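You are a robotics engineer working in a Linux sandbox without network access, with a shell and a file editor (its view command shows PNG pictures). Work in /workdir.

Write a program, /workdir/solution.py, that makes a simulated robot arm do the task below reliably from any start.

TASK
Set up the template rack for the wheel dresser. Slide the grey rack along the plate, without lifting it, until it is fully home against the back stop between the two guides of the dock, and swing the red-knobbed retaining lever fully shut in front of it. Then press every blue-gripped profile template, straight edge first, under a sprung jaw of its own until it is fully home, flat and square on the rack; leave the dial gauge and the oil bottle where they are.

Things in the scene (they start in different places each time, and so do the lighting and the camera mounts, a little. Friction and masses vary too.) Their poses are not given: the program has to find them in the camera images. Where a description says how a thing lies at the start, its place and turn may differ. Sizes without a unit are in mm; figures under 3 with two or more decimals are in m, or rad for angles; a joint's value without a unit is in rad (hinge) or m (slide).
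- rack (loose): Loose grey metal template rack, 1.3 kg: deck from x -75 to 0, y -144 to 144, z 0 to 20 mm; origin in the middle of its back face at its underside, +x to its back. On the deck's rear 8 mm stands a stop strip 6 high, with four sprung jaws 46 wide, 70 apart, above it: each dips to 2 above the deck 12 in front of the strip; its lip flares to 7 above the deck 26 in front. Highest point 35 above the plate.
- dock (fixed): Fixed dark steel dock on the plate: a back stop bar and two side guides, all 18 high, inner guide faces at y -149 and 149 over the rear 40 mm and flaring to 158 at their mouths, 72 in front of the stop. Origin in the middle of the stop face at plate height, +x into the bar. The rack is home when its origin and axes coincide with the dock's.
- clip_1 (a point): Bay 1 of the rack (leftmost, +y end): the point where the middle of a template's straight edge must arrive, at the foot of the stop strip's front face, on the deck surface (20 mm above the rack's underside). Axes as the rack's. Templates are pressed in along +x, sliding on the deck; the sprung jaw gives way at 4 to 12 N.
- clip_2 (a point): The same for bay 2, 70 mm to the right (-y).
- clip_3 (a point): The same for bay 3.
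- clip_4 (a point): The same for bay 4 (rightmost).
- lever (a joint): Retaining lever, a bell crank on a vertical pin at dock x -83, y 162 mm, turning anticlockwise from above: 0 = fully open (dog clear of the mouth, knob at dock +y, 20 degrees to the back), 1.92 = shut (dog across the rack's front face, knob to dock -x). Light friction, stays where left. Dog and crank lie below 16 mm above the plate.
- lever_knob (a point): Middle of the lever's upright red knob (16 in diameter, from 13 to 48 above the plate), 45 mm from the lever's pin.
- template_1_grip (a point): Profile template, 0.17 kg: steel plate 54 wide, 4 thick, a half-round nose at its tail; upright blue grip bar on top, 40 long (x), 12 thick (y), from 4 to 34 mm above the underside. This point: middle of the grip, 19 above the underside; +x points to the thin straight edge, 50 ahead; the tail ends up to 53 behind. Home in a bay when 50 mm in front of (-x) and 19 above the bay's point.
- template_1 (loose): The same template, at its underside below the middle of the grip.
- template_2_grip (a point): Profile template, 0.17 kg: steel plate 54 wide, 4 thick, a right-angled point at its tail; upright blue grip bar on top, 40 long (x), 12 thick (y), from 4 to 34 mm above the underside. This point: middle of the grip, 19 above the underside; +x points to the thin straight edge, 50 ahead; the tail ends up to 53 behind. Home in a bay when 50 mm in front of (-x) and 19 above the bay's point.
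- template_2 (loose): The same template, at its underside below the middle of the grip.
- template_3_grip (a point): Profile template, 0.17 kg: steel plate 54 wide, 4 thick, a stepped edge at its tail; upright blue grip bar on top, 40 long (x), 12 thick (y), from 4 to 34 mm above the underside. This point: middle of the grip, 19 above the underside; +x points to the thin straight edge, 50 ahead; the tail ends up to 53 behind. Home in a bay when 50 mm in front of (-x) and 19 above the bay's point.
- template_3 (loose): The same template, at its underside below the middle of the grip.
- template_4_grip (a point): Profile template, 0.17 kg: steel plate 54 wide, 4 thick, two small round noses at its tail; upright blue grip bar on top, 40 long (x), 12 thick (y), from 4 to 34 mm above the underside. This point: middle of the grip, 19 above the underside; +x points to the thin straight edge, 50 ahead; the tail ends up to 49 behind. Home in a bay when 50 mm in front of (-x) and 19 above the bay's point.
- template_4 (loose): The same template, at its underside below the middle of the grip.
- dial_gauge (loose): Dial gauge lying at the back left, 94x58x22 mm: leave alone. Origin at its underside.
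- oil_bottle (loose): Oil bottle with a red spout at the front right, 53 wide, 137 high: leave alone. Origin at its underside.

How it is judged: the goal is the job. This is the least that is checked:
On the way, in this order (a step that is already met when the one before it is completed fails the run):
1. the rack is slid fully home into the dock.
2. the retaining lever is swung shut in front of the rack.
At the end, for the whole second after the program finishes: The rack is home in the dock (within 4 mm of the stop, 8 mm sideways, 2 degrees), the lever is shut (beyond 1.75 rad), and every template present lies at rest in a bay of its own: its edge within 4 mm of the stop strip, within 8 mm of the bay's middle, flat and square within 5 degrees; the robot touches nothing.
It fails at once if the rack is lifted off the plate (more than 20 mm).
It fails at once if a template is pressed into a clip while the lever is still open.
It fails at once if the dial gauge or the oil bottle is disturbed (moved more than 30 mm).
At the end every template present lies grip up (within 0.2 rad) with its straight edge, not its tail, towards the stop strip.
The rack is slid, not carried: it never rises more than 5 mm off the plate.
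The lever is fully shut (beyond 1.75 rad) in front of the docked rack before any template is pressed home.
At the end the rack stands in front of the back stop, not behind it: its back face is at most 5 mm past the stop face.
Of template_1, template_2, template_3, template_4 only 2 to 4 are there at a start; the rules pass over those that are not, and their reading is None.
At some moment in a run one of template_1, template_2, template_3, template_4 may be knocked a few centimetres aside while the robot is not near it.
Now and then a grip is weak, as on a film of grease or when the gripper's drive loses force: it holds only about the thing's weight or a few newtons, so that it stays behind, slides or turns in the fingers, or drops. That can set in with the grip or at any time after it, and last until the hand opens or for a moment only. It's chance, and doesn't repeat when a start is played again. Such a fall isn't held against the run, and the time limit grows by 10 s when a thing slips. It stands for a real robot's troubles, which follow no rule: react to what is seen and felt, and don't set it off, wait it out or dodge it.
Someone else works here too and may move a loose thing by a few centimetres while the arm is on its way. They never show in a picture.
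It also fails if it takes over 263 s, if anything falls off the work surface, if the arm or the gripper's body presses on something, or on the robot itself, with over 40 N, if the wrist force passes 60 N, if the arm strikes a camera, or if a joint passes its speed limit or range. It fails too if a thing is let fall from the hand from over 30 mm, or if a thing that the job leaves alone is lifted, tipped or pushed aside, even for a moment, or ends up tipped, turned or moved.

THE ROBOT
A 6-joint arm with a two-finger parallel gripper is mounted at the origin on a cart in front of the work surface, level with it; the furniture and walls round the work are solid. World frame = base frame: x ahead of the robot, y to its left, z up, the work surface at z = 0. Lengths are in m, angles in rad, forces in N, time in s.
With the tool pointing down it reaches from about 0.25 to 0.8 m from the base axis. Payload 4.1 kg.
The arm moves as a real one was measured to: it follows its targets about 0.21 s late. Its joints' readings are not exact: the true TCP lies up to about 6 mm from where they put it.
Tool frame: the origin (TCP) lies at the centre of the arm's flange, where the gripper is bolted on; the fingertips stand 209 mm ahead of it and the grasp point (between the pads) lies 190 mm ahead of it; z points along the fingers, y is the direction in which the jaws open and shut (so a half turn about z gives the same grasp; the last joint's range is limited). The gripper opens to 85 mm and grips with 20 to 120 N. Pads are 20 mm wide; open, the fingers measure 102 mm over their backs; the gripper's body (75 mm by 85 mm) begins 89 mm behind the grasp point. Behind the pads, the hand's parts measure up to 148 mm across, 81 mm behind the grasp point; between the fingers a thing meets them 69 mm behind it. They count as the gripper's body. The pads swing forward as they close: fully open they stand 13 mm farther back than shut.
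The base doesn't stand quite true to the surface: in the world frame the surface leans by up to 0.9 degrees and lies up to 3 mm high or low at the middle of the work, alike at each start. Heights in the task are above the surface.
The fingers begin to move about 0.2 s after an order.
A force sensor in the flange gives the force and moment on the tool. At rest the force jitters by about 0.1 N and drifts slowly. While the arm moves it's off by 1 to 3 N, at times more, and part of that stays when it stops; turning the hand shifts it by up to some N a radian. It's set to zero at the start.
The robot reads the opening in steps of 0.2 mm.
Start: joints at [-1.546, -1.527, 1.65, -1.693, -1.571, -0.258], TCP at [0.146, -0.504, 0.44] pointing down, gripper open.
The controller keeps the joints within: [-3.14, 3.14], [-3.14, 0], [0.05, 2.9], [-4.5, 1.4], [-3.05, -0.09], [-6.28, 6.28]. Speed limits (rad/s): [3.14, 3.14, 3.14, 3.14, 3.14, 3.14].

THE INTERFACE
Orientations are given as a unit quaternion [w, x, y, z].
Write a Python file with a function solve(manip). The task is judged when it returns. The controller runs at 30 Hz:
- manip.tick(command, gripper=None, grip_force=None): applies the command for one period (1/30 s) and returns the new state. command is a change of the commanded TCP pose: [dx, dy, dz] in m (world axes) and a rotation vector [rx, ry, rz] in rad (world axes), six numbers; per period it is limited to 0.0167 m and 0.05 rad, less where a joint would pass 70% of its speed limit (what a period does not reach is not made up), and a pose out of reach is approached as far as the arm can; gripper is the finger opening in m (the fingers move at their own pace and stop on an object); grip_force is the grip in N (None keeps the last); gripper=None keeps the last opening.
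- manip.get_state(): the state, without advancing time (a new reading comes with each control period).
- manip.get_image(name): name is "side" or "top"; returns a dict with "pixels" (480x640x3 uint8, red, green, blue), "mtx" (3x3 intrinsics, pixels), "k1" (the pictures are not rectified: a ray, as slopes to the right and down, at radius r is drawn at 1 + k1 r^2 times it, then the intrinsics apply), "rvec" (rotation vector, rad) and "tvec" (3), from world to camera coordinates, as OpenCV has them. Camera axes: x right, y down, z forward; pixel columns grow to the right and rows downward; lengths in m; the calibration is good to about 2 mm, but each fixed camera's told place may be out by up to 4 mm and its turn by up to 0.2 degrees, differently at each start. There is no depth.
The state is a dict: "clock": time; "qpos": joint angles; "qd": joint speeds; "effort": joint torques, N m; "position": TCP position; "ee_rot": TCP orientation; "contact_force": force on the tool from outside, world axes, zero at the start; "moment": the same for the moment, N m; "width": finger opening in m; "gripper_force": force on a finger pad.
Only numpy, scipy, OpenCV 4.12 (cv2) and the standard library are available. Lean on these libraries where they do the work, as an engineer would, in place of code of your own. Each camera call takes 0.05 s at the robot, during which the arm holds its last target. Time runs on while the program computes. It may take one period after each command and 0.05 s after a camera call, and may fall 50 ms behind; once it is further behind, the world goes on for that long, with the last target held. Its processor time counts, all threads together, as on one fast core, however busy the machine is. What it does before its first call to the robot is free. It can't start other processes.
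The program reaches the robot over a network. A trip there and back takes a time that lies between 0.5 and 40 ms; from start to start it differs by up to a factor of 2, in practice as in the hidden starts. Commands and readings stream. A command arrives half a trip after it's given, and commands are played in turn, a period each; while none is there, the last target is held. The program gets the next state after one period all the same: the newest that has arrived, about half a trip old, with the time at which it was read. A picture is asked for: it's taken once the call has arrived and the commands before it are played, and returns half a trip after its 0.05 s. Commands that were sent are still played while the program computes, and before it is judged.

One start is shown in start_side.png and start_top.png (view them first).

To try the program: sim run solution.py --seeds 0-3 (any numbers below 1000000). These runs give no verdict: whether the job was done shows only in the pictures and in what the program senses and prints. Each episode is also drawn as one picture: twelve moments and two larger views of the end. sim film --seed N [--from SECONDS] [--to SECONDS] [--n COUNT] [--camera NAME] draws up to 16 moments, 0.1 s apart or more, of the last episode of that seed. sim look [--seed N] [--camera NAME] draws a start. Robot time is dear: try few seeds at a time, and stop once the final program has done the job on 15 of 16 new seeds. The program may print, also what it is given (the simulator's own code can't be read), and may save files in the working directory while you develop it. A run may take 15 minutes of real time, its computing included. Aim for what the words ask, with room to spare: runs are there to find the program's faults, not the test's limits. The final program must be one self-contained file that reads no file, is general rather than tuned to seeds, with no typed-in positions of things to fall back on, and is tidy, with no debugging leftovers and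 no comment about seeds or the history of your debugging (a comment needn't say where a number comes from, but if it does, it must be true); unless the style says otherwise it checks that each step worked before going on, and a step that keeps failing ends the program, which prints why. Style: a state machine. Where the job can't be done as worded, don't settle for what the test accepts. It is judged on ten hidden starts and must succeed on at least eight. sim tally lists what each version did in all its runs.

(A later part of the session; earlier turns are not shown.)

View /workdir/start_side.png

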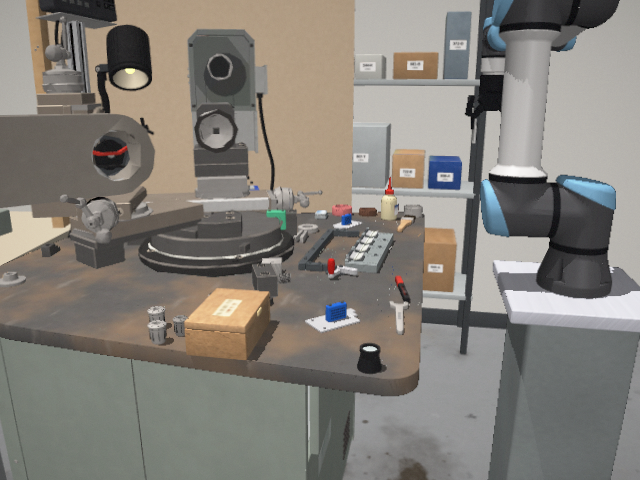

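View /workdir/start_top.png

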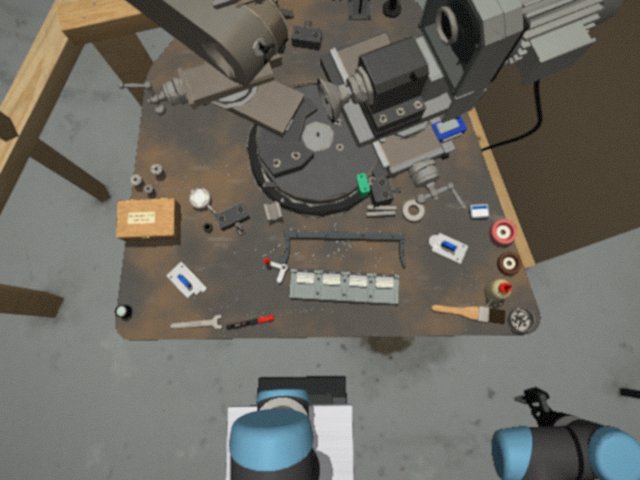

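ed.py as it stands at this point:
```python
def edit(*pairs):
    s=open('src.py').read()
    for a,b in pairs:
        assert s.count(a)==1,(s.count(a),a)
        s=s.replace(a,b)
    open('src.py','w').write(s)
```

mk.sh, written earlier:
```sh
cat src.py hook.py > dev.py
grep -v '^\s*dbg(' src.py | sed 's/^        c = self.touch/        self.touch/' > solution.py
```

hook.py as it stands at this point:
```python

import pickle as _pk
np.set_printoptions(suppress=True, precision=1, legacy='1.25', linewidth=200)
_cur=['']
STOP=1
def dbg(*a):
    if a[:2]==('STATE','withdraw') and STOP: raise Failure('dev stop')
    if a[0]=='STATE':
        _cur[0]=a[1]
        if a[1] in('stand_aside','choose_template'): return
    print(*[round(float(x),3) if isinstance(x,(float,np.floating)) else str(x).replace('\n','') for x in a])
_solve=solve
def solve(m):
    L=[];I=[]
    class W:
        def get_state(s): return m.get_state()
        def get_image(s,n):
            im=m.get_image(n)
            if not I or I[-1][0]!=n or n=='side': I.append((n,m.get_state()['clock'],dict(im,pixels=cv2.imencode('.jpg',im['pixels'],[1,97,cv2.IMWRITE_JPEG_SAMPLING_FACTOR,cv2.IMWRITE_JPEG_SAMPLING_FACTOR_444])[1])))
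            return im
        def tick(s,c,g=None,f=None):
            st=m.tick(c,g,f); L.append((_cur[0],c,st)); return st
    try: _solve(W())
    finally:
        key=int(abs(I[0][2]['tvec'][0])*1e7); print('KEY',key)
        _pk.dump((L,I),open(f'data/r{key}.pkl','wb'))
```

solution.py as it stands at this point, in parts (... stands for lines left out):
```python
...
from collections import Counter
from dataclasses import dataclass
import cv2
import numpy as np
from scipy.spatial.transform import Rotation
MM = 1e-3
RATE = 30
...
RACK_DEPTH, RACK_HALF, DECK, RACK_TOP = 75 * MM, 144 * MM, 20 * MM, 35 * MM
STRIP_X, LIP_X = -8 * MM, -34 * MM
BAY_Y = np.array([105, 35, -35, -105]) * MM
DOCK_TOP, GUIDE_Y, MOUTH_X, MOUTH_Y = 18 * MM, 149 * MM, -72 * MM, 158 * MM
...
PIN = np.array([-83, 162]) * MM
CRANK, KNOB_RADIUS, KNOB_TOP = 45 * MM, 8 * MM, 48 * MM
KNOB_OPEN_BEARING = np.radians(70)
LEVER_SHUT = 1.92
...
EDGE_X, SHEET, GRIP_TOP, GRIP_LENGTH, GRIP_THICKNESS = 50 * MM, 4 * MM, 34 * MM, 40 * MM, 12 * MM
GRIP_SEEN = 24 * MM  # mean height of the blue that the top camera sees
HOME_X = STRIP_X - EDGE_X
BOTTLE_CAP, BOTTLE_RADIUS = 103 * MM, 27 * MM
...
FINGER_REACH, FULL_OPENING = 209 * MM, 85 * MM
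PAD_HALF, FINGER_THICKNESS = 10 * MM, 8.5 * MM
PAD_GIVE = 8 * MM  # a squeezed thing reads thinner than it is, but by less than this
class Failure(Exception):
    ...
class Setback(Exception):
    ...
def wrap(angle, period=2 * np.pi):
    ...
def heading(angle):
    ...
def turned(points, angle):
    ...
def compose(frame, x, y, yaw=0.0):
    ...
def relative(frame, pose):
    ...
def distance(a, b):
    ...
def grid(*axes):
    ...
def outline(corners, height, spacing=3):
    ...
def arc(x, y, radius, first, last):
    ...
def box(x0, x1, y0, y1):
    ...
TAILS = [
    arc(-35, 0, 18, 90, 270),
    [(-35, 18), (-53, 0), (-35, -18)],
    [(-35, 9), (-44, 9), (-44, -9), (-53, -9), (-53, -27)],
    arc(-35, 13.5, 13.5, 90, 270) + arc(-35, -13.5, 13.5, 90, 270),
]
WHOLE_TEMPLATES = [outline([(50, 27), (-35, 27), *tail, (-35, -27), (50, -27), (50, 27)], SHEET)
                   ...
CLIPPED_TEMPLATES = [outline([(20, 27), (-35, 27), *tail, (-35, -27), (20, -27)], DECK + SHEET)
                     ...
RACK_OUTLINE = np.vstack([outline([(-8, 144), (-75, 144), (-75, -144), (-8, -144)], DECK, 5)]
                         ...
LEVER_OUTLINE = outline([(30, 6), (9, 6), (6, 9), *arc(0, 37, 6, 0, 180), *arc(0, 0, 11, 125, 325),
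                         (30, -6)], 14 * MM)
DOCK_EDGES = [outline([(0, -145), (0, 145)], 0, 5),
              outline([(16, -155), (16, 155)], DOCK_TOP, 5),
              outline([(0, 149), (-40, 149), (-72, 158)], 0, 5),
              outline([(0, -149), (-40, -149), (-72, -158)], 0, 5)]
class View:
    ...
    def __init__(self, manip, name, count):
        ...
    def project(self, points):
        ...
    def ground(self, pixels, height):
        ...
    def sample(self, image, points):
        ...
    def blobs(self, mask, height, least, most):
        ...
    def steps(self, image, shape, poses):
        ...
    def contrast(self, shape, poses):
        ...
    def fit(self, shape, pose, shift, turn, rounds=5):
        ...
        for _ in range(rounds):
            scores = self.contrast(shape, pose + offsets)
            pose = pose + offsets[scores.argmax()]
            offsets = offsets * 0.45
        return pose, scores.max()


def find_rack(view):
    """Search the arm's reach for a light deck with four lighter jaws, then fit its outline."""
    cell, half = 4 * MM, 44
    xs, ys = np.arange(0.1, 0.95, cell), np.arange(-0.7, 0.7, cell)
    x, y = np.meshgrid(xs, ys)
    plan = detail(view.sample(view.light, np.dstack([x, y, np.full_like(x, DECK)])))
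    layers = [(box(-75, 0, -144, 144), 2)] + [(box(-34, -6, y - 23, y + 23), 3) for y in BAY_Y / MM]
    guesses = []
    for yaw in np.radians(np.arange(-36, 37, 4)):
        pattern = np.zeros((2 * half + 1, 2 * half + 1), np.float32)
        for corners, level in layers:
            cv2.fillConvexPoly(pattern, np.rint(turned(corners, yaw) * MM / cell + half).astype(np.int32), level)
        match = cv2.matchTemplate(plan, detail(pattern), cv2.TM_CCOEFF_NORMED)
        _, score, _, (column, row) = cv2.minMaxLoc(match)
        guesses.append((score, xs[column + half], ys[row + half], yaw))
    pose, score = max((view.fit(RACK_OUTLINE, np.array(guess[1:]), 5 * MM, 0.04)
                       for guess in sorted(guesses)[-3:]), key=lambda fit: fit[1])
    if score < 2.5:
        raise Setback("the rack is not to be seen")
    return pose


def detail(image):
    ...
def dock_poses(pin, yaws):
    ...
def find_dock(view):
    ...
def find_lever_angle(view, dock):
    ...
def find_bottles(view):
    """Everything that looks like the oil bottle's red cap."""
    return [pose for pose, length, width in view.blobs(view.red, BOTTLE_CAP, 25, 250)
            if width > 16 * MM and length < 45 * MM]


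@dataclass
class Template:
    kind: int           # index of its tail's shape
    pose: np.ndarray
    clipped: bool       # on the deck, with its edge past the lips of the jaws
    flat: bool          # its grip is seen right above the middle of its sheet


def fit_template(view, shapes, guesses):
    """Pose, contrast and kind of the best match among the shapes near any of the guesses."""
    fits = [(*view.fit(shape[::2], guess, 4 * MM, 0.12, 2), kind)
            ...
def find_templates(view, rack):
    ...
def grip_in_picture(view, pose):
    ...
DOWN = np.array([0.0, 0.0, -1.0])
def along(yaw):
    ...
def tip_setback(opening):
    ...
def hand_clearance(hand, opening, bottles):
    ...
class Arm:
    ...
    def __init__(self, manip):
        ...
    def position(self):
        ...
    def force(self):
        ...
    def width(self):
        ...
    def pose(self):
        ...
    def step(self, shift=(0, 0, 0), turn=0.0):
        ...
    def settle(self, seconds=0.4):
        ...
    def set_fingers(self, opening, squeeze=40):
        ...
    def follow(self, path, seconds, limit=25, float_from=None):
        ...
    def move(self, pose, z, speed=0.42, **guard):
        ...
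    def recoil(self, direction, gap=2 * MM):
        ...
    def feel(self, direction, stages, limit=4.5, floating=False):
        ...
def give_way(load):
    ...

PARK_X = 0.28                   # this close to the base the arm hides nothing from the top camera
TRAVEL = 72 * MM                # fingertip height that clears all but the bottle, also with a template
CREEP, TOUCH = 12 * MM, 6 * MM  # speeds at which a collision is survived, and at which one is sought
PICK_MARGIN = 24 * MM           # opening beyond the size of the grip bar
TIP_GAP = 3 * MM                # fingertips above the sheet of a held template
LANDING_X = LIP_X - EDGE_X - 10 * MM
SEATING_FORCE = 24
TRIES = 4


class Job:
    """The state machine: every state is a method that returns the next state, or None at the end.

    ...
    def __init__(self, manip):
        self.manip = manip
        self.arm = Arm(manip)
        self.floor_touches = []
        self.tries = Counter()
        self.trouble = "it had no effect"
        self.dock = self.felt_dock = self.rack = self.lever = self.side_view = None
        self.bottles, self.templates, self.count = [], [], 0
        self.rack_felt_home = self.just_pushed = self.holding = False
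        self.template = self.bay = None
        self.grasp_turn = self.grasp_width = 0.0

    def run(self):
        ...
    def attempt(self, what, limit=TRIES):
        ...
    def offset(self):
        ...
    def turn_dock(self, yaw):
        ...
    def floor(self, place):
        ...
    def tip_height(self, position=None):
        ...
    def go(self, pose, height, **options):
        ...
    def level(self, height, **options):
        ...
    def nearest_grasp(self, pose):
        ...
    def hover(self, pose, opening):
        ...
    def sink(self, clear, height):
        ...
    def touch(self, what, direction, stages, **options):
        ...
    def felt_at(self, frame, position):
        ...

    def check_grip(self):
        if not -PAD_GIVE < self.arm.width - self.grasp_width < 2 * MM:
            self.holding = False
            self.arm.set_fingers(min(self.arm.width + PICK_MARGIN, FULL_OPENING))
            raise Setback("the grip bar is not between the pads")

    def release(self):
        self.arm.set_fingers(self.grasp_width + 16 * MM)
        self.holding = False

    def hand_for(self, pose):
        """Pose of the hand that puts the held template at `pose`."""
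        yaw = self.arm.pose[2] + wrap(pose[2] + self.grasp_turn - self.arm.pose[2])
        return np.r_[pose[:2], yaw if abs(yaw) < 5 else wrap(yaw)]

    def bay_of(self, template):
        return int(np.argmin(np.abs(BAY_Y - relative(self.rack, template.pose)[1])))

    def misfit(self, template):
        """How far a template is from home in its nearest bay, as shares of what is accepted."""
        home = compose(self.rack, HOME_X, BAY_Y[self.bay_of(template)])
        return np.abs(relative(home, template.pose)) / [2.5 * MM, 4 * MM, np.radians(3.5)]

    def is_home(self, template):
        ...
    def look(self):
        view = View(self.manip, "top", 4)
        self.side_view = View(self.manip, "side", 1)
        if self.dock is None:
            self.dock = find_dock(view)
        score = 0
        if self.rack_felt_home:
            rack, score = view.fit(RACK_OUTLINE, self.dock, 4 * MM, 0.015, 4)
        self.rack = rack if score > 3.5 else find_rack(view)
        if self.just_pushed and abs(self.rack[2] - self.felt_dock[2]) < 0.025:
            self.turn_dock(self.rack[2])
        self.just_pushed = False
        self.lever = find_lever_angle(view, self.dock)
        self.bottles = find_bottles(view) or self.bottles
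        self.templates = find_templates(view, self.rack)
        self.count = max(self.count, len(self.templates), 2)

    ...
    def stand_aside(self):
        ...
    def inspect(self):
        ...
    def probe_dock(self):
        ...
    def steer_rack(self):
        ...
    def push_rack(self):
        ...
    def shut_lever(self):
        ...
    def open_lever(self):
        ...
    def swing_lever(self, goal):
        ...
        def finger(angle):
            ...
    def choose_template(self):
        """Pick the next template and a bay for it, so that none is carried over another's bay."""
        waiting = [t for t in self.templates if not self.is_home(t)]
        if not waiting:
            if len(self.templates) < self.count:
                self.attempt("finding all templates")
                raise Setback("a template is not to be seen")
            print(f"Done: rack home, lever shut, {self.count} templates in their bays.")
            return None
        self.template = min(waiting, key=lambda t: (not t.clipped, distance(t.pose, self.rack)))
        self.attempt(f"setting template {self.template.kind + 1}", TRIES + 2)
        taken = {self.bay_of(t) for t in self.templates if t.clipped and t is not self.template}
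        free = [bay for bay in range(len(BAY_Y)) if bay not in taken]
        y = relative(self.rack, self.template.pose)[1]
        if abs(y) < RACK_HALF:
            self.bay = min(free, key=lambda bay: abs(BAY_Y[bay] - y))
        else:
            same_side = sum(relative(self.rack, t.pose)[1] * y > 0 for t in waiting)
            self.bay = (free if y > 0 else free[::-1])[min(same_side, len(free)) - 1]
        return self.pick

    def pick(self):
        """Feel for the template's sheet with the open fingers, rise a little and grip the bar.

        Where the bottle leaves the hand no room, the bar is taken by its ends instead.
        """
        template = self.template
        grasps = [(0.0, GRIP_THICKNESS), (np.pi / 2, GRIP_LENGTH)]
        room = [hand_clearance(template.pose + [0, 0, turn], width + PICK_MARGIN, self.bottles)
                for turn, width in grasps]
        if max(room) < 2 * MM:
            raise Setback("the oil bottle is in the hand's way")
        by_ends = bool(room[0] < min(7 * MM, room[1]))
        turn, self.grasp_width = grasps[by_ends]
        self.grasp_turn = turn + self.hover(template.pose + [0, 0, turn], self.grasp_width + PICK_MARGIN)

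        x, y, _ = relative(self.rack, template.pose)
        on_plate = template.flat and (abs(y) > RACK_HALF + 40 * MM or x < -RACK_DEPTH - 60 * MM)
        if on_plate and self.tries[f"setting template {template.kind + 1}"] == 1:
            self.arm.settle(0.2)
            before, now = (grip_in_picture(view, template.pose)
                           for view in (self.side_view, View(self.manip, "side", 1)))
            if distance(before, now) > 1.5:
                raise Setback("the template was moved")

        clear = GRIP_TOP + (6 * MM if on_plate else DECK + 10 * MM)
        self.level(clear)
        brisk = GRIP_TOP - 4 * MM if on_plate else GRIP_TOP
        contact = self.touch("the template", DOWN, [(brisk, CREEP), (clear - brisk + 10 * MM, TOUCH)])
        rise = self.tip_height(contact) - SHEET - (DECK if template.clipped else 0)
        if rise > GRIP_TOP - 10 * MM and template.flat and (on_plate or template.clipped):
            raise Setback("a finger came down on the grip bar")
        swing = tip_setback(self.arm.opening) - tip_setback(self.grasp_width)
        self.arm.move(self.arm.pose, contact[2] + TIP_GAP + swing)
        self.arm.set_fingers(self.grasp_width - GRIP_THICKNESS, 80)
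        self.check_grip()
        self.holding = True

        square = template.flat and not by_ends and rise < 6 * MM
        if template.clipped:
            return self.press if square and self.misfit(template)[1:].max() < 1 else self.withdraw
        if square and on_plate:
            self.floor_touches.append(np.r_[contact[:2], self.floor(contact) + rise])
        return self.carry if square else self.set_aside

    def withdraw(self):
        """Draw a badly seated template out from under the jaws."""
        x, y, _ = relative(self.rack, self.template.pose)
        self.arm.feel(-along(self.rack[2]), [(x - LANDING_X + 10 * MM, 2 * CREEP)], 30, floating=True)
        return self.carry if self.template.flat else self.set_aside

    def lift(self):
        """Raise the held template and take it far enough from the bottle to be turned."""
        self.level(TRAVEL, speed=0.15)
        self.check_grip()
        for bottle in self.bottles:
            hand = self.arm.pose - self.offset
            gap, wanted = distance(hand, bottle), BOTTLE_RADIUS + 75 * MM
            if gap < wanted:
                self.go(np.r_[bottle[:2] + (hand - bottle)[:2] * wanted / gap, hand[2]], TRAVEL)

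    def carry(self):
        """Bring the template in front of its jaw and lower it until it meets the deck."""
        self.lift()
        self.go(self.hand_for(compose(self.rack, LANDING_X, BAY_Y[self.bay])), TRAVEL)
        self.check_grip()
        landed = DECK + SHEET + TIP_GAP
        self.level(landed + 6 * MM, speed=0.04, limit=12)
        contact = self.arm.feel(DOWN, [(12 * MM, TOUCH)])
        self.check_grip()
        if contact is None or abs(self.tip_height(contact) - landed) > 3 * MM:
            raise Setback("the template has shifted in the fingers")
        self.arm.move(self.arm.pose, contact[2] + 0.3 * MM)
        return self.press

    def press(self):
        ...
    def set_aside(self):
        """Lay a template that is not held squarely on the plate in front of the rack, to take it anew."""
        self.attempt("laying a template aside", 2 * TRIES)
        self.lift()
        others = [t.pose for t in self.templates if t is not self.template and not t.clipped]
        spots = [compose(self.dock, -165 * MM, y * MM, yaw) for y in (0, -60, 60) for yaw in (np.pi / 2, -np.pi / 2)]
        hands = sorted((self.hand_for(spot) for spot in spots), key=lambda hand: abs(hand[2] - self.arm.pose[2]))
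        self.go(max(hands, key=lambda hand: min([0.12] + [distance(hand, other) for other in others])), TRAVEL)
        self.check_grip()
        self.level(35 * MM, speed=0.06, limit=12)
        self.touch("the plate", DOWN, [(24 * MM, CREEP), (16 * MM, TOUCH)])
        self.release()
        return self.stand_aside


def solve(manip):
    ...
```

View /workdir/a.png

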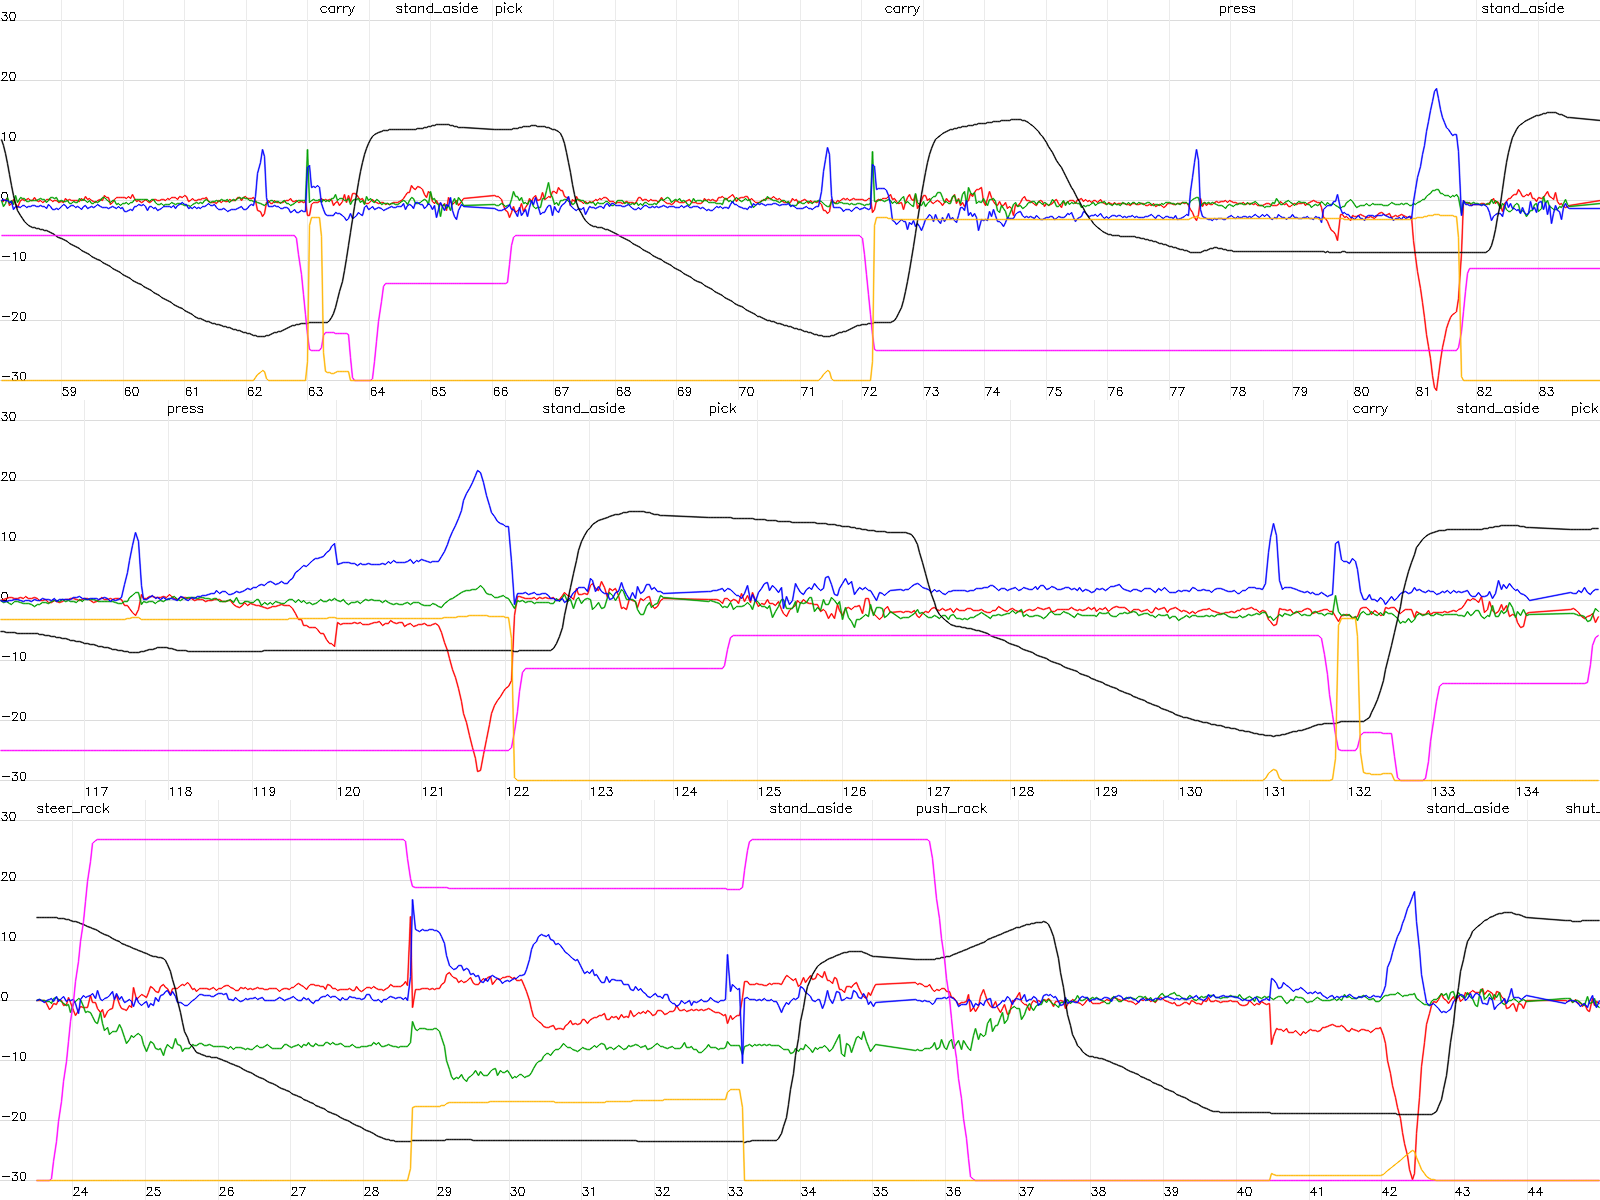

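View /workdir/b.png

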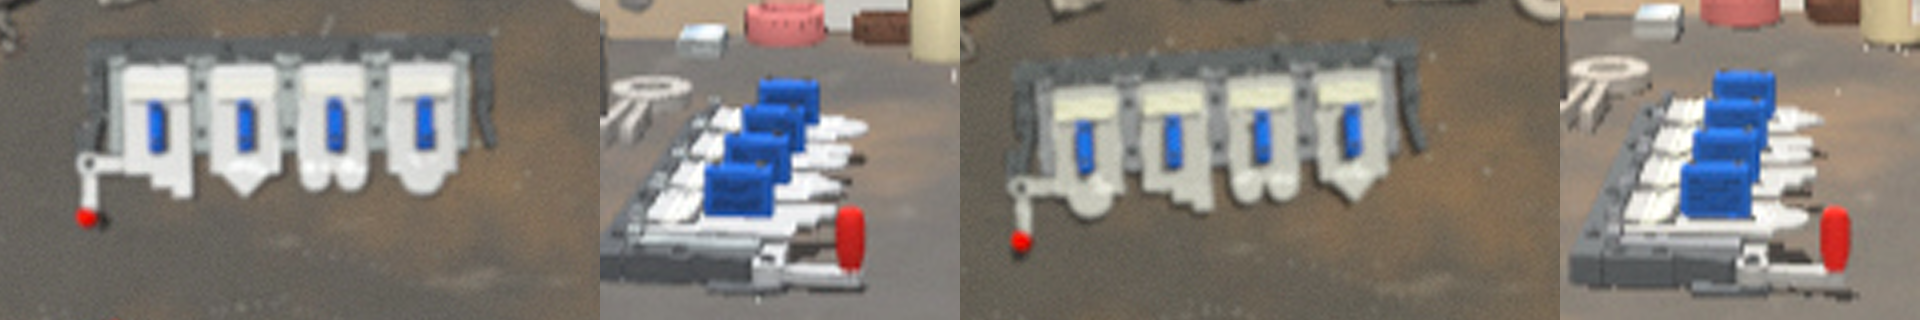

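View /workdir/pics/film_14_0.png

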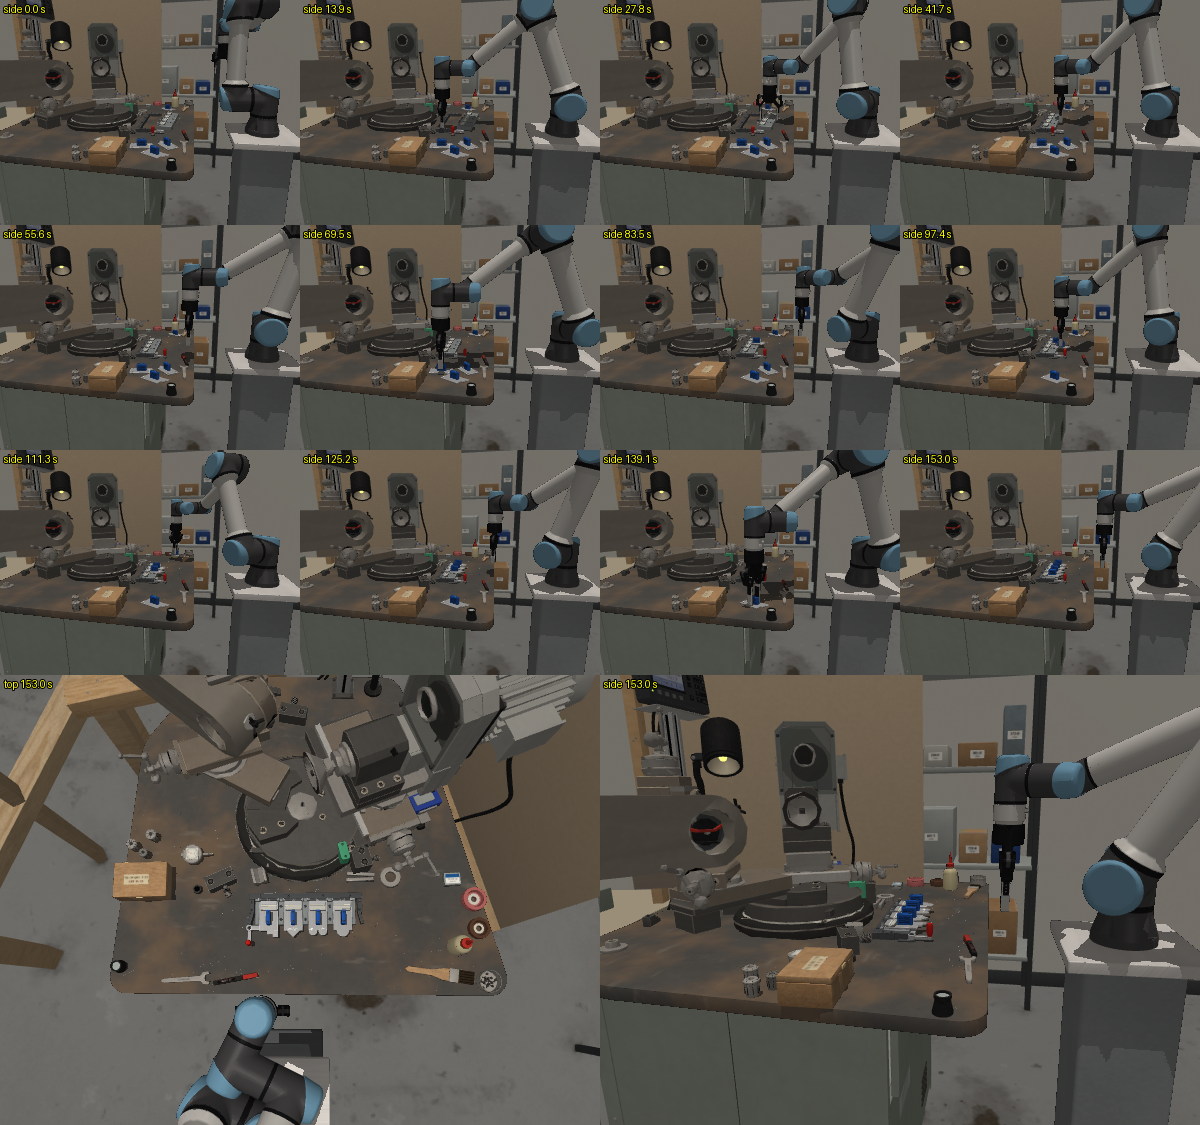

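```bash
cd /workdir; python3 - <<'E'
from ed import edit
edit(('''def find_rack(view):
    """Search the arm's reach for a light deck with four lighter jaws, then fit its outline."""''','''def find_rack(view, last_seen):
    """Search for a light deck with four lighter jaws; fit its outline there and where it was last seen."""'''),
('''    pose, score = max((view.fit(RACK_OUTLINE, np.array(guess[1:]), 5 * MM, 0.04)
                       for guess in sorted(guesses)[-3:]), key=lambda fit: fit[1])
''','''    starts = [np.array(guess[1:]) for guess in sorted(guesses)[-3:]]
    if last_seen is not None:
        starts.append(last_seen)
    pose, score = max((view.fit(RACK_OUTLINE, start, 5 * MM, 0.04) for start in starts), key=lambda fit: fit[1])
'''),
('''        score = 0
        if self.rack_felt_home:
            rack, score = view.fit(RACK_OUTLINE, self.dock, 4 * MM, 0.015, 4)
        self.rack = rack if score > 3.5 else find_rack(view)
''','''        self.rack = find_rack(view, self.rack)
'''),("* 1e3, score, 'lever'","* 1e3, 'lever'"),
("[2.5 * MM, 4 * MM, np.radians(3.5)]","[3.2 * MM, 4 * MM, np.radians(4)]"),
('''    def release(self):''','''    def check_firm_grip(self):
        self.check_grip()
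        if self.arm.state["gripper_force"] < self.arm.squeeze / 3:
            raise Setback("the grip has gone weak")

    def check_unmoved(self, pose):
        """With the hand hiding a template from above, let the side camera tell if it is still there."""
        if self.doubted is not None and distance(pose, self.doubted) < 3 * MM:
            return
        self.arm.settle(0.2)
        before, now = (grip_in_picture(view, pose) for view in (self.side_view, View(self.manip, "side", 1)))
        dbg('side shift', now - before)
        if distance(before, now) > 1.5:
            self.doubted = pose
            raise Setback("the template seems to have been moved")

    def release(self):'''),
('''        if on_plate and self.tries[f"setting template {template.kind + 1}"] == 1:
            self.arm.settle(0.2)
            before, now = (grip_in_picture(view, template.pose)
                           for view in (self.side_view, View(self.manip, "side", 1)))
            dbg('side shift', now - before, 'room', np.array(room) * 1e3)
            if distance(before, now) > 1.5:
                raise Setback("the template was moved")
''','''        if on_plate:
            self.check_unmoved(template.pose)
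        dbg('room', np.array(room) * 1e3)
'''),
("self.template = self.bay = None","self.template = self.bay = self.doubted = self.own_place = None"),
('''        self.template = min(waiting, key=lambda t: (not t.clipped, distance(t.pose, self.rack)))
        self.attempt(f"setting template {self.template.kind + 1}", TRIES + 2)''','''        self.template = min(waiting, key=lambda t: (self.tries[t.task] >= TRIES, not t.clipped,
                                                    distance(t.pose, self.rack)))
        self.attempt(self.template.task, 2 * TRIES)'''),
('''above the middle of its sheet
''','''above the middle of its sheet

    @property
    def task(self):
        return f"setting template {self.kind + 1}"
'''),
('''        self.holding = True

''','''        self.holding, self.own_place = True, None

'''),
('''        if square and on_plate:
''','''        if square and on_plate:
            self.own_place = self.arm.pose
'''),
('''    def lift(self):
        """Raise the held template and take it far enough from the bottle to be turned."""
        self.level(TRAVEL, speed=0.15)
        self.check_grip()
        for bottle in self.bottles:
            hand = self.arm.pose - self.offset
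            gap, wanted = distance(hand, bottle), BOTTLE_RADIUS + 75 * MM
            if gap < wanted:
                self.go(np.r_[bottle[:2] + (hand - bottle)[:2] * wanted / gap, hand[2]], TRAVEL)

''',''),
('''    def bay_of(self''','''    def take_to(self, goal):
        """Move the raised template, first far enough from the bottle to be turned."""
        for bottle in self.bottles:
            hand = self.arm.pose - self.offset
            gap, wanted = distance(hand, bottle), BOTTLE_RADIUS + 75 * MM
            if gap < wanted:
                self.go(np.r_[bottle[:2] + (hand - bottle)[:2] * wanted / gap, hand[2]], TRAVEL)
        self.go(goal, TRAVEL)

    def bay_of(self'''),
('''        self.lift()
        self.go(self.hand_for(compose(self.rack, LANDING_X, BAY_Y[self.bay])), TRAVEL)
        self.check_grip()
''','''        self.level(TRAVEL, speed=0.15)
        self.check_firm_grip()
        self.take_to(self.hand_for(compose(self.rack, LANDING_X, BAY_Y[self.bay])))
        self.check_firm_grip()
'''),
("speed=0.04, limit=12)","speed=0.025, limit=8)"),
('''on the plate in front of the rack, to take it anew."""
        self.attempt("laying a template aside", 2 * TRIES)
        self.lift()
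        others = [t.pose for t in self.templates if t is not self.template and not t.clipped]
        spots = [compose(self.dock, -165 * MM, y * MM, yaw) for y in (0, -60, 60) for yaw in (np.pi / 2, -np.pi / 2)]
        hands = sorted((self.hand_for(spot) for spot in spots), key=lambda hand: abs(hand[2] - self.arm.pose[2]))
        self.go(max(hands, key=lambda hand: min([0.12] + [distance(hand, other) for other in others])), TRAVEL)
        self.check_grip()
        self.level(35 * MM, speed=0.06, limit=12)
        self.touch("the plate", DOWN, [(24 * MM, CREEP), (16 * MM, TOUCH)])
''','''back down, or in front of the rack, to take it anew."""
        self.attempt("laying a template aside", 2 * TRIES)
        self.level(TRAVEL, speed=0.15)
        self.check_grip()
        if self.own_place is None or distance(self.own_place, self.arm.pose) > MM:
            self.take_to(self.free_spot())
            self.check_grip()
        self.touch("the plate", DOWN, [(30 * MM, 2 * CREEP), (30 * MM, CREEP), (18 * MM, TOUCH)])
'''),
("that is not held squarely","that is not held well"),
('''    def take_to(self''','''    def free_spot(self):
        """Pose of the hand that lays the held template crosswise where the rack has left the plate bare."""
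        others = [t.pose for t in self.templates if t is not self.template and not t.clipped]
        hands = [self.hand_for(compose(self.dock, ASIDE_X, y * MM, yaw))
                 for y in (0, -60, 60) for yaw in (np.pi / 2, -np.pi / 2)]
        hands.sort(key=lambda hand: abs(hand[2]))
        return max(hands, key=lambda hand: min([0.12] + [distance(hand, other) for other in others]))

    def take_to(self'''),
("SEATING_FORCE = 24","ASIDE_X = HOME_X - 107 * MM  # clear of the tails of seated templates\nSEATING_FORCE = 24"),
)
s=open('hook.py').read().replace("STOP=1","STOP=0\nPLAN={}")
s=s.replace("        _cur[0]=a[1]\n","        _cur[0]=a[1]; _n[a[1]]+=1; _t0[0]=a[2]\n").replace("_cur=['']","_cur=[''];_n=Counter();_t0=[0]")
s=s.replace("L=[];I=[]","L=[];I=[];weak=[None,0];_n.clear()")
s=s.replace("            st=m.tick(c,g,f);","""            now=m.get_state()['clock']; plan=PLAN.get(int(abs(I[0][2]['tvec'][0])*1e7),{}); k=(_cur[0],_n[_cur[0]])
            if k in plan and now-_t0[0]>plan[k][0]:
                _,w,d=plan.pop(k); weak[:]=w,now+d; print('INJECT',k,now)
            if g>.02 or now>weak[1]: weak[0]=None
            if weak[0]: g=weak[0]
            st=m.tick(c,g,f);""")
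open('hook.py','w').write(s)
E
sh mk.sh; cat dev.py - > inj.py <<'E'
PLAN={710480:{('press',1):(.3,.0118,99),('carry',2):(4.6,.0135,99)},
      788748:{('carry',1):(1.7,.0135,99),('press',2):(.1,.0135,99)},
      539338:{('carry',1):(2.1,.0135,99),('carry',3):(3.2,.0135,99)}}
E
time sim run inj.py --seeds 2-4 > r.log;  cat r.log
```

```text
seed 2: ran (156.8 s, 1.27 s of it while the program computed)
  peaks (forces smoothed over 0.04 s; joint_speed as a share of its limit): {'wrist_N': 32.8, 'joint_speed': 0.51}; upsets: ['template_1 was moved 19 mm at 5.6 s', 'template_4 knocked at 54.9 s']
  printed:
    STATE inspect 0.0
    rack [ -88.   -13.4 -124.3] lever 0.061
    tpl 2 False [ 108.9 -341.2  106.6] 7.621 [   -1.      0.8 -3138.6]
    tpl 0 False [-12.6 340.5 103.4] 8.338 [   -1.1    -0.3 -3101.8]
    tpl 1 False [  -77.9   444.3 -2648. ] 9.105 [ 0.8  0.7 75.7]
    tpl 3 False [-118.1  323.5  -35.4] 8.687 [   0.5   -0.6 3118.3]
    STATE probe_dock 0.0
    probe 0.299 0.003 [-7.   0.6] [[ 572.6   33.4  203.1] [ 558.2 -216.2  205.6]]
    STATE inspect 22.708
    rack [ -88.6  -13.6 -128.9] lever 0.058
    tpl 0 False [  5.2 335.7  79.6] 7.92 [    1.3    -0.1 -3094.3]
    tpl 2 False [ 109.3 -340.8  107.9] 7.648 [   -1.      0.8 -3138.6]
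    tpl 1 False [  -78.5   444.4 -2646.8] 9.12 [ 0.8  0.7 75.7]
    tpl 3 False [-117.9  323.5  -40.3] 8.988 [  -0.2   -0.6 3124.4]
    STATE steer_rack 22.708
    rack width 0.073 [-4.9  3.  10.6]
    STATE inspect 33.95
    rack [-24.6   0.7   0.2] lever 0.058
    tpl 0 False [-15.5 318.1 -43.4] 7.963 [    1.3    -0.2 -3100.3]
    tpl 2 False [   0.6 -366.4  -21.3] 7.65 [   -1.      0.8 -3138.6]
    tpl 1 False [  -84.5   436.5 -2775.9] 9.129 [ 0.8  0.7 75.7]
    tpl 3 False [-139.1  321.7 -169.4] 9.004 [  -0.2   -0.6 3124.4]
    STATE push_rack 33.95
    rack short -1.285
    STATE inspect 42.967
    rack [0.4 0.9 0. ] lever 0.06
    tpl 0 False [-41.1 317.9 -46.9] 7.932 [    1.3    -0.1 -3094.3]
    tpl 2 False [ -23.1 -366.4  -18.7] 7.653 [   -1.      0.8 -3138.6]
    tpl 1 False [ -110.2   436.3 -2773. ] 9.134 [ 0.6  0.6 60.7]
    tpl 3 False [-164.7  321.4 -163. ] 8.99 [  -0.    -0.7 3111.6]
    STATE shut_lever 42.967
    lever end [   -1.7     3.6 -3087.5]
    STATE inspect 55.05
    rack [ 0.8  0.7 -5.9] lever 1.922
    tpl 0 False [-43.3 317.9 -36.7] 7.992 [    1.3    -0.2 -3100.3]
    tpl 2 False [ -21.4 -366.3  -12.8] 7.667 [   -1.      0.8 -3138.6]
    tpl 1 False [ -113.2   435.8 -2767.6] 9.167 [ 0.8  0.5 86.9]
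    tpl 3 False [-193.1  352.1 -162.7] 9.011 [   -0.5    -0.7 -3126.6]
    STATE pick 55.05
    side shift [0.1 0.1]
    room [687.7 718.1]
    rise 4.203 [560.8 228.4 208.5]
    width 10.428 26.148
    STATE carry 62.225
    landed 1.036
    STATE press 68.425
    INJECT ('press', 1) 68.7583
    pressed False
    74 s, press: the fingers slid along the grip bar
    STATE inspect 75.025
    rack [ 0.9  0.7 -4.2] lever 1.922
    tpl 2 False [ -22.1 -366.3  -14.4] 7.624 [   -1.      0.8 -3138.6]
    tpl 0 True [-59.5 -35.2  32.3] 7.442 [  1.6  -1.2 -39.8]
    tpl 1 False [ -112.3   436.2 -2768.8] 9.122 [ 1.   0.6 60. ]
    tpl 3 False [-192.7  352.5 -166.6] 8.984 [   -0.6    -0.7 -3108.6]
    STATE pick 75.025
    side shift [0. 0.]
    room [56.8 41.7]
    rise 2.22 [ 540.  -455.8  211.1]
    width 7.426 81.226
    STATE carry 82.633
    INJECT ('carry', 2) 87.2667
    landed False
    89 s, carry: the template has shifted in the fingers
    STATE set_aside 89.067
    98 s, set_aside: did not feel the plate
    STATE set_aside 98.467
    107 s, set_aside: did not feel the plate
    STATE set_aside 106.6
    115 s, set_aside: did not feel the plate
    STATE set_aside 114.733
    123 s, set_aside: did not feel the plate
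    STATE set_aside 122.867
    131 s, set_aside: did not feel the plate
    STATE set_aside 131.0
    139 s, set_aside: did not feel the plate
    STATE set_aside 139.133
    147 s, set_aside: did not feel the plate
    STATE set_aside 147.267
    155 s, set_aside: did not feel the plate
    STATE set_aside 155.4
    Giving up: laying a template aside failed 8 times; last trouble: did not feel the plate
    KEY 710480
seed 3: ran (166.77 s, 1.82 s of it while the program computed)
  peaks (forces smoothed over 0.04 s; joint_speed as a share of its limit): {'wrist_N': 39.09, 'joint_speed': 0.6}; upsets: ['template_2 was moved 25 mm at 2.8 s', 'template_4 knocked at 32.2 s']
  printed:
    STATE inspect 0.0
    rack [-96.  -29.5 -92.6] lever 0.217
    tpl 1 False [  44.5  385.6 1088.3] 8.553 [-0.2  0.  -3.7]
    tpl 3 False [  -12.6   538.  -1939.3] 8.085 [    1.1     0.5 -3117.6]
    STATE probe_dock 0.0
    probe 0.299 0.008 [-3.4  5.4] [[ 523.6  -11.3  203.9] [ 525.8 -261.3  206.3]]
    STATE inspect 23.083
    rack [ -97.5  -29.4 -100.4] lever 0.209
    tpl 1 False [  29.8  405.4 1090. ] 8.509 [ 0.1 -0.1  6.8]
    tpl 3 False [  -12.6   538.  -1939.3] 8.063 [    1.1     0.5 -3117.6]
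    STATE steer_rack 23.083
    rack width 0.073 [-1.7  0.1 10.2]
    STATE inspect 35.158
    rack [-25.2   1.5   3.4] lever 0.209
    tpl 1 False [ -0.7 369.5 986.1] 8.518 [ 0.1 -0.1  6.8]
    tpl 3 False [  -51.3   571.  -1940.1] 6.824 [   -0.6     0.5 -3112.3]
    STATE push_rack 35.158
    rack short -1.493
    STATE inspect 44.125
    rack [-0.   1.6  0. ] lever 0.213
    tpl 1 False [-27.8 369.7 994.1] 8.526 [-0.4 -0.3 18.7]
    tpl 3 False [  -79.7   570.7 -1931. ] 6.824 [   -0.6     0.4 -3114.7]
    STATE shut_lever 44.125
    lever end [  -1.8    3.1 3124.9]
    STATE inspect 55.692
    rack [ 0.2  1.4 -4.5] lever 1.948
    tpl 1 False [-29.6 369.7 994.3] 8.562 [0.  0.  9.8]
    tpl 3 False [  -82.5   570.6 -1930.4] 6.863 [   -0.5     0.6 -3109.3]
    STATE pick 55.692
    side shift [ 0.4 -0.3]
    room [708.2 679.8]
    rise 0.422 [513.7 240.1 204.9]
    width 11.692 5.773
    STATE carry 63.675
    65 s, carry: the grip bar is not between the pads
    STATE inspect 65.975
    rack [ 0.3  1.3 -4.9] lever 1.948
    tpl 1 False [-30.2 370.7 993.5] 8.618 [ 0.4 -0.4 18.7]
    tpl 3 False [  -82.8   570.6 -1930. ] 6.933 [   -0.5     0.6 -3109.3]
    STATE pick 65.975
    side shift [0.3 0. ]
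    room [709.2 680.8]
    rise 0.044 [513.3 241.1 204.9]
    width 7.426 80.943
    STATE carry 73.267
    landed 4.626
    79 s, carry: the template has shifted in the fingers
    STATE set_aside 78.933
    STATE inspect 87.167
    rack [ 0.3  1.3 -3. ] lever 1.952
    tpl 3 False [  -81.8   570.8 -1931.8] 6.813 [   -0.5     0.6 -3109.3]
    tpl 1 False [ -165.5    -2.1 -1569.6] 9.287 [    0.      0.2 -3129.6]
    STATE pick 87.167
    side shift [0.5 0.1]
    room [347.9 303. ]
    rise 0.811 [ 381.2 -133.2  209.1]
    width 7.426 80.874
    STATE carry 93.917
    landed 0.15
    STATE press 100.65
    pressed 2.792
    STATE inspect 106.317
    rack [ 0.3  1.1 -3.6] lever 1.952
    tpl 1 True [-59.5 -36.7  -1.3] 7.906 [ 1.3  1.  18.1]
    tpl 3 False [  -82.2   570.9 -1925.9] 6.893 [   -0.6     0.6 -3114.6]
    STATE pick 106.317
    side shift [0.4 0. ]
    room [909.  874.2]
    rise 0.36 [459.  440.5 203.9]
    width 7.426 80.726
    STATE carry 115.558
    landed -0.307
    STATE press 123.158
    INJECT ('press', 2) 123.2583
    pressed False
    128 s, press: the fingers slid along the grip bar
    STATE inspect 129.625
    rack [ 0.4  1.2 -3.2] lever 1.952
    tpl 1 True [-59.5 -36.7  -2.4] 7.93 [1.4 1.2 6.7]
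    tpl 3 False [-112.4  104.7    2.2] 7.001 [   -4.8    -0.1 -3114.6]
    STATE pick 129.625
    room [423.5 454.5]
    rise 12.731 [433.3 -25.9 220.6]
    width 7.268 80.565
    STATE set_aside 137.767
    STATE inspect 145.633
    rack [ 0.4  1.4 -3.2] lever 1.952
    tpl 1 True [-59.4 -36.8  -0.2] 7.915 [1.3 1.1 7.4]
    tpl 3 False [ -164.3    -1.  -1556.7] 9.231 [  -0.     0.2 3117.6]
    STATE pick 145.633
    side shift [ 0.5 -0.2]
    room [349.3 304.3]
    rise -0.001 [ 382.4 -132.   209.2]
    width 7.426 80.871
    STATE carry 152.517
    landed 0.115
    STATE press 159.25
    pressed 2.185
    STATE inspect 164.817
    rack [ 0.8  0.9 -3.6] lever 1.952
    tpl 3 True [-59.7  34.4 -19.1] 8.153 [ 0.8  0.2 30.7]
    tpl 1 True [-59.9 -36.4  -2. ] 7.945 [1.4 1.2 6.7]
    Done: rack home, lever shut, 2 templates in their bays.
    KEY 788748
seed 4: ran (198.43 s, 2.21 s of it while the program computed)
  peaks (forces smoothed over 0.04 s; joint_speed as a share of its limit): {'wrist_N': 38.51, 'joint_speed': 0.62}
  printed:
    STATE inspect 0.0
    rack [-85.2  -8.8 123.1] lever 0.134
    tpl 3 False [  12.9 -250.6 -174.1] 8.603 [  -0.4    0.4 3088.3]
    tpl 1 False [  12.8  299.2 1453.9] 9.201 [  0.5   0.1 -17.2]
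    tpl 2 False [   41.5   513.6 -2696.8] 8.601 [0.7 0.8 6.1]
    STATE probe_dock 0.0
    probe 0.299 0.016 [2.1 2.4] [[ 536.4  -23.2  203.9] [ 544.6 -273.1  206.2]]
    STATE inspect 24.083
    rack [-87.8  -8.5 107.4] lever 0.12
    tpl 3 False [  12.9 -250.8 -171.9] 8.606 [  -0.6    0.4 3086.1]
    tpl 1 False [  12.7  299.1 1458.5] 9.216 [  0.2   0.2 -11.3]
    tpl 2 False [   41.3   513.3 -2695. ] 8.605 [ 0.6  0.9 12. ]
    STATE steer_rack 24.083
    rack width 0.073 [0.1 2.6 9.6]
    STATE inspect 35.367
    rack [-25.8   0.3  -2.1] lever 0.114
    tpl 3 False [ -21.9 -256.9  -64.6] 8.61 [  -0.4    0.4 3088.3]
    tpl 1 False [ -82.1  289.7 1563.4] 9.223 [  0.5   0.1 -17.2]
    tpl 2 False [  -77.    505.9 -2587.2] 8.603 [0.7 0.8 6.1]
    STATE push_rack 35.367
    rack short -1.542
    STATE inspect 44.417
    rack [0.1 0.9 0. ] lever 0.129
    tpl 3 False [ -44.2 -257.3  -55.9] 8.61 [  -0.7    0.6 3086.8]
    tpl 1 False [-108.6  289.  1570.6] 9.206 [  0.5   0.1 -17.2]
    tpl 2 False [ -105.    505.2 -2580.1] 8.606 [0.7 0.8 6.1]
    STATE shut_lever 44.417
    lever end [  -1.8    3.7 3092.6]
    STATE inspect 56.267
    rack [ 0.3  0.6 -4.9] lever 1.936
    tpl 3 False [ -43.5 -257.   -52.6] 8.616 [  -0.4    0.4 3088.3]
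    tpl 1 False [-110.2  288.8 1580. ] 9.224 [  0.2   0.2 -11.3]
    tpl 2 False [ -107.7   505.  -2573.6] 8.603 [0.7 0.8 8.3]
    STATE pick 56.267
    side shift [0.2 0. ]
    room [57.4 60.9]
    rise 0.162 [ 533.4 -402.7  210.6]
    width 7.426 81.245
    STATE carry 64.517
    INJECT ('carry', 1) 66.65
    landed False
    71 s, carry: the template has shifted in the fingers
    STATE set_aside 70.583
    STATE inspect 80.917
    rack [ 0.6  0.9 -0. ] lever 1.934
    tpl 3 False [-111.7 -106.4  -27.3] 7.581 [   -4.5     0.1 -3134.8]
    tpl 1 False [-109.1  289.  1575.2] 9.217 [  0.2   0.2 -11.3]
    tpl 2 False [ -105.5   505.3 -2580.1] 8.602 [0.7 0.8 6.1]
    STATE pick 80.917
    room [174. 205.]
    rise 13.181 [ 460.8 -254.7  222.4]
    width 7.268 80.557
    STATE set_aside 90.133
    STATE inspect 97.933
    rack [ 0.3  0.6 -4.7] lever 1.934
    tpl 1 False [-110.1  288.8 1575.3] 9.2 [  0.5   0.1 -17.2]
    tpl 2 False [ -107.5   505.1 -2575.4] 8.597 [0.7 0.8 6.1]
    tpl 3 False [ -163.6    -0.1 -1560.2] 9.159 [   0.7   -0.5 3096.6]
    STATE pick 97.933
    side shift [ 1. -0.]
    room [311.4 266.5]
    rise 0.847 [ 404.3 -150.1  209.2]
    width 7.426 80.813
    STATE carry 104.717
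    landed 0.147
    STATE press 111.45
    pressed 1.713
    STATE inspect 117.017
    rack [ 0.5  0.9 -3.7] lever 1.931
    tpl 3 True [-59.2 -35.    6. ] 8.038 [1.1 0.4 1.5]
    tpl 1 False [-110.   288.6 1575.8] 9.221 [ 0.2  0.2 -8.2]
    tpl 2 False [ -107.3   504.8 -2571.6] 8.635 [0.6 0.9 5.2]
    STATE pick 117.017
    side shift [ 1.  -0.1]
    room [599.9 554.9]
    rise 0.267 [447.7 140.6 206.3]
    width 7.426 80.86
    STATE carry 125.317
    INJECT ('carry', 3) 128.55
    130 s, carry: the hand ran into something
    STATE set_aside 129.55
    STATE inspect 139.717
    rack [ 0.5  0.6 -4. ] lever 1.931
    tpl 3 True [-59.  -34.6   9.4] 8.063 [ 1.   0.2 -1.5]
    tpl 1 False [-109.4   32.6   14.4] 7.811 [  -3.8    0.3 3134.8]
    tpl 2 False [ -107.5   505.  -2574.2] 8.617 [ 0.6  0.9 12. ]
    STATE pick 139.717
    room [312.5 343.4]
    rise 13.523 [ 457.5 -115.6  222. ]
    width 7.268 80.468
    STATE set_aside 148.808
    STATE inspect 156.675
    rack [ 0.5  0.7 -3.7] lever 1.936
    tpl 3 True [-59.2 -34.8   6. ] 8.052 [1.1 0.4 1.5]
    tpl 2 False [ -107.3   505.  -2571.6] 8.626 [0.6 0.9 5.2]
    tpl 1 False [ -164.4     1.4 -1510.7] 9.219 [  -0.4   -0.4 3108.6]
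    STATE pick 156.675
    side shift [ 0.9 -0.1]
    room [313.8 268.8]
    rise 0.001 [ 403.7 -148.6  209.2]
    width 7.426 80.817
    STATE carry 163.617
    landed 0.062
    STATE press 170.317
    pressed 0.266
    STATE inspect 175.617
    rack [ 0.5  0.6 -4. ] lever 1.938
    tpl 3 True [-59.1 -34.7   6.3] 8.055 [1.1 0.4 1.5]
    tpl 1 True [-59.4  35.6  -0.1] 7.882 [ 1.1  0.4 19.4]
    tpl 2 False [ -107.4   505.1 -2574.4] 8.619 [0.7 0.8 8.3]
    STATE pick 175.617
    side shift [0.3 0.1]
    room [783.2 784.6]
    rise 0.153 [442.7 356.7 204.4]
    width 7.426 81.066
    STATE carry 183.767
    landed -0.55
    STATE press 191.733
    pressed -3.102
    STATE inspect 196.467
    rack [ 0.8  0.5 -3.8] lever 1.936
    tpl 3 True [-59.5 -34.6   6. ] 8.064 [1.1 0.4 1.5]
    tpl 1 True [-59.7  35.7  -0.4] 7.886 [ 1.1  0.4 19.4]
    tpl 2 True [-60.1 105.7  30.5] 6.867 [1.4 0.1 0. ]
    Done: rack home, lever shut, 3 templates in their bays.
    KEY 539338
seed 2 drawn, picture: /workdir/pics/film_17_2.png
seed 3 drawn, picture: /workdir/pics/film_17_3.png
seed 4 drawn, picture: /workdir/pics/film_17_4.png
3 run

real	5m39.959s
user	0m0.044s
sys	0m0.021s
```

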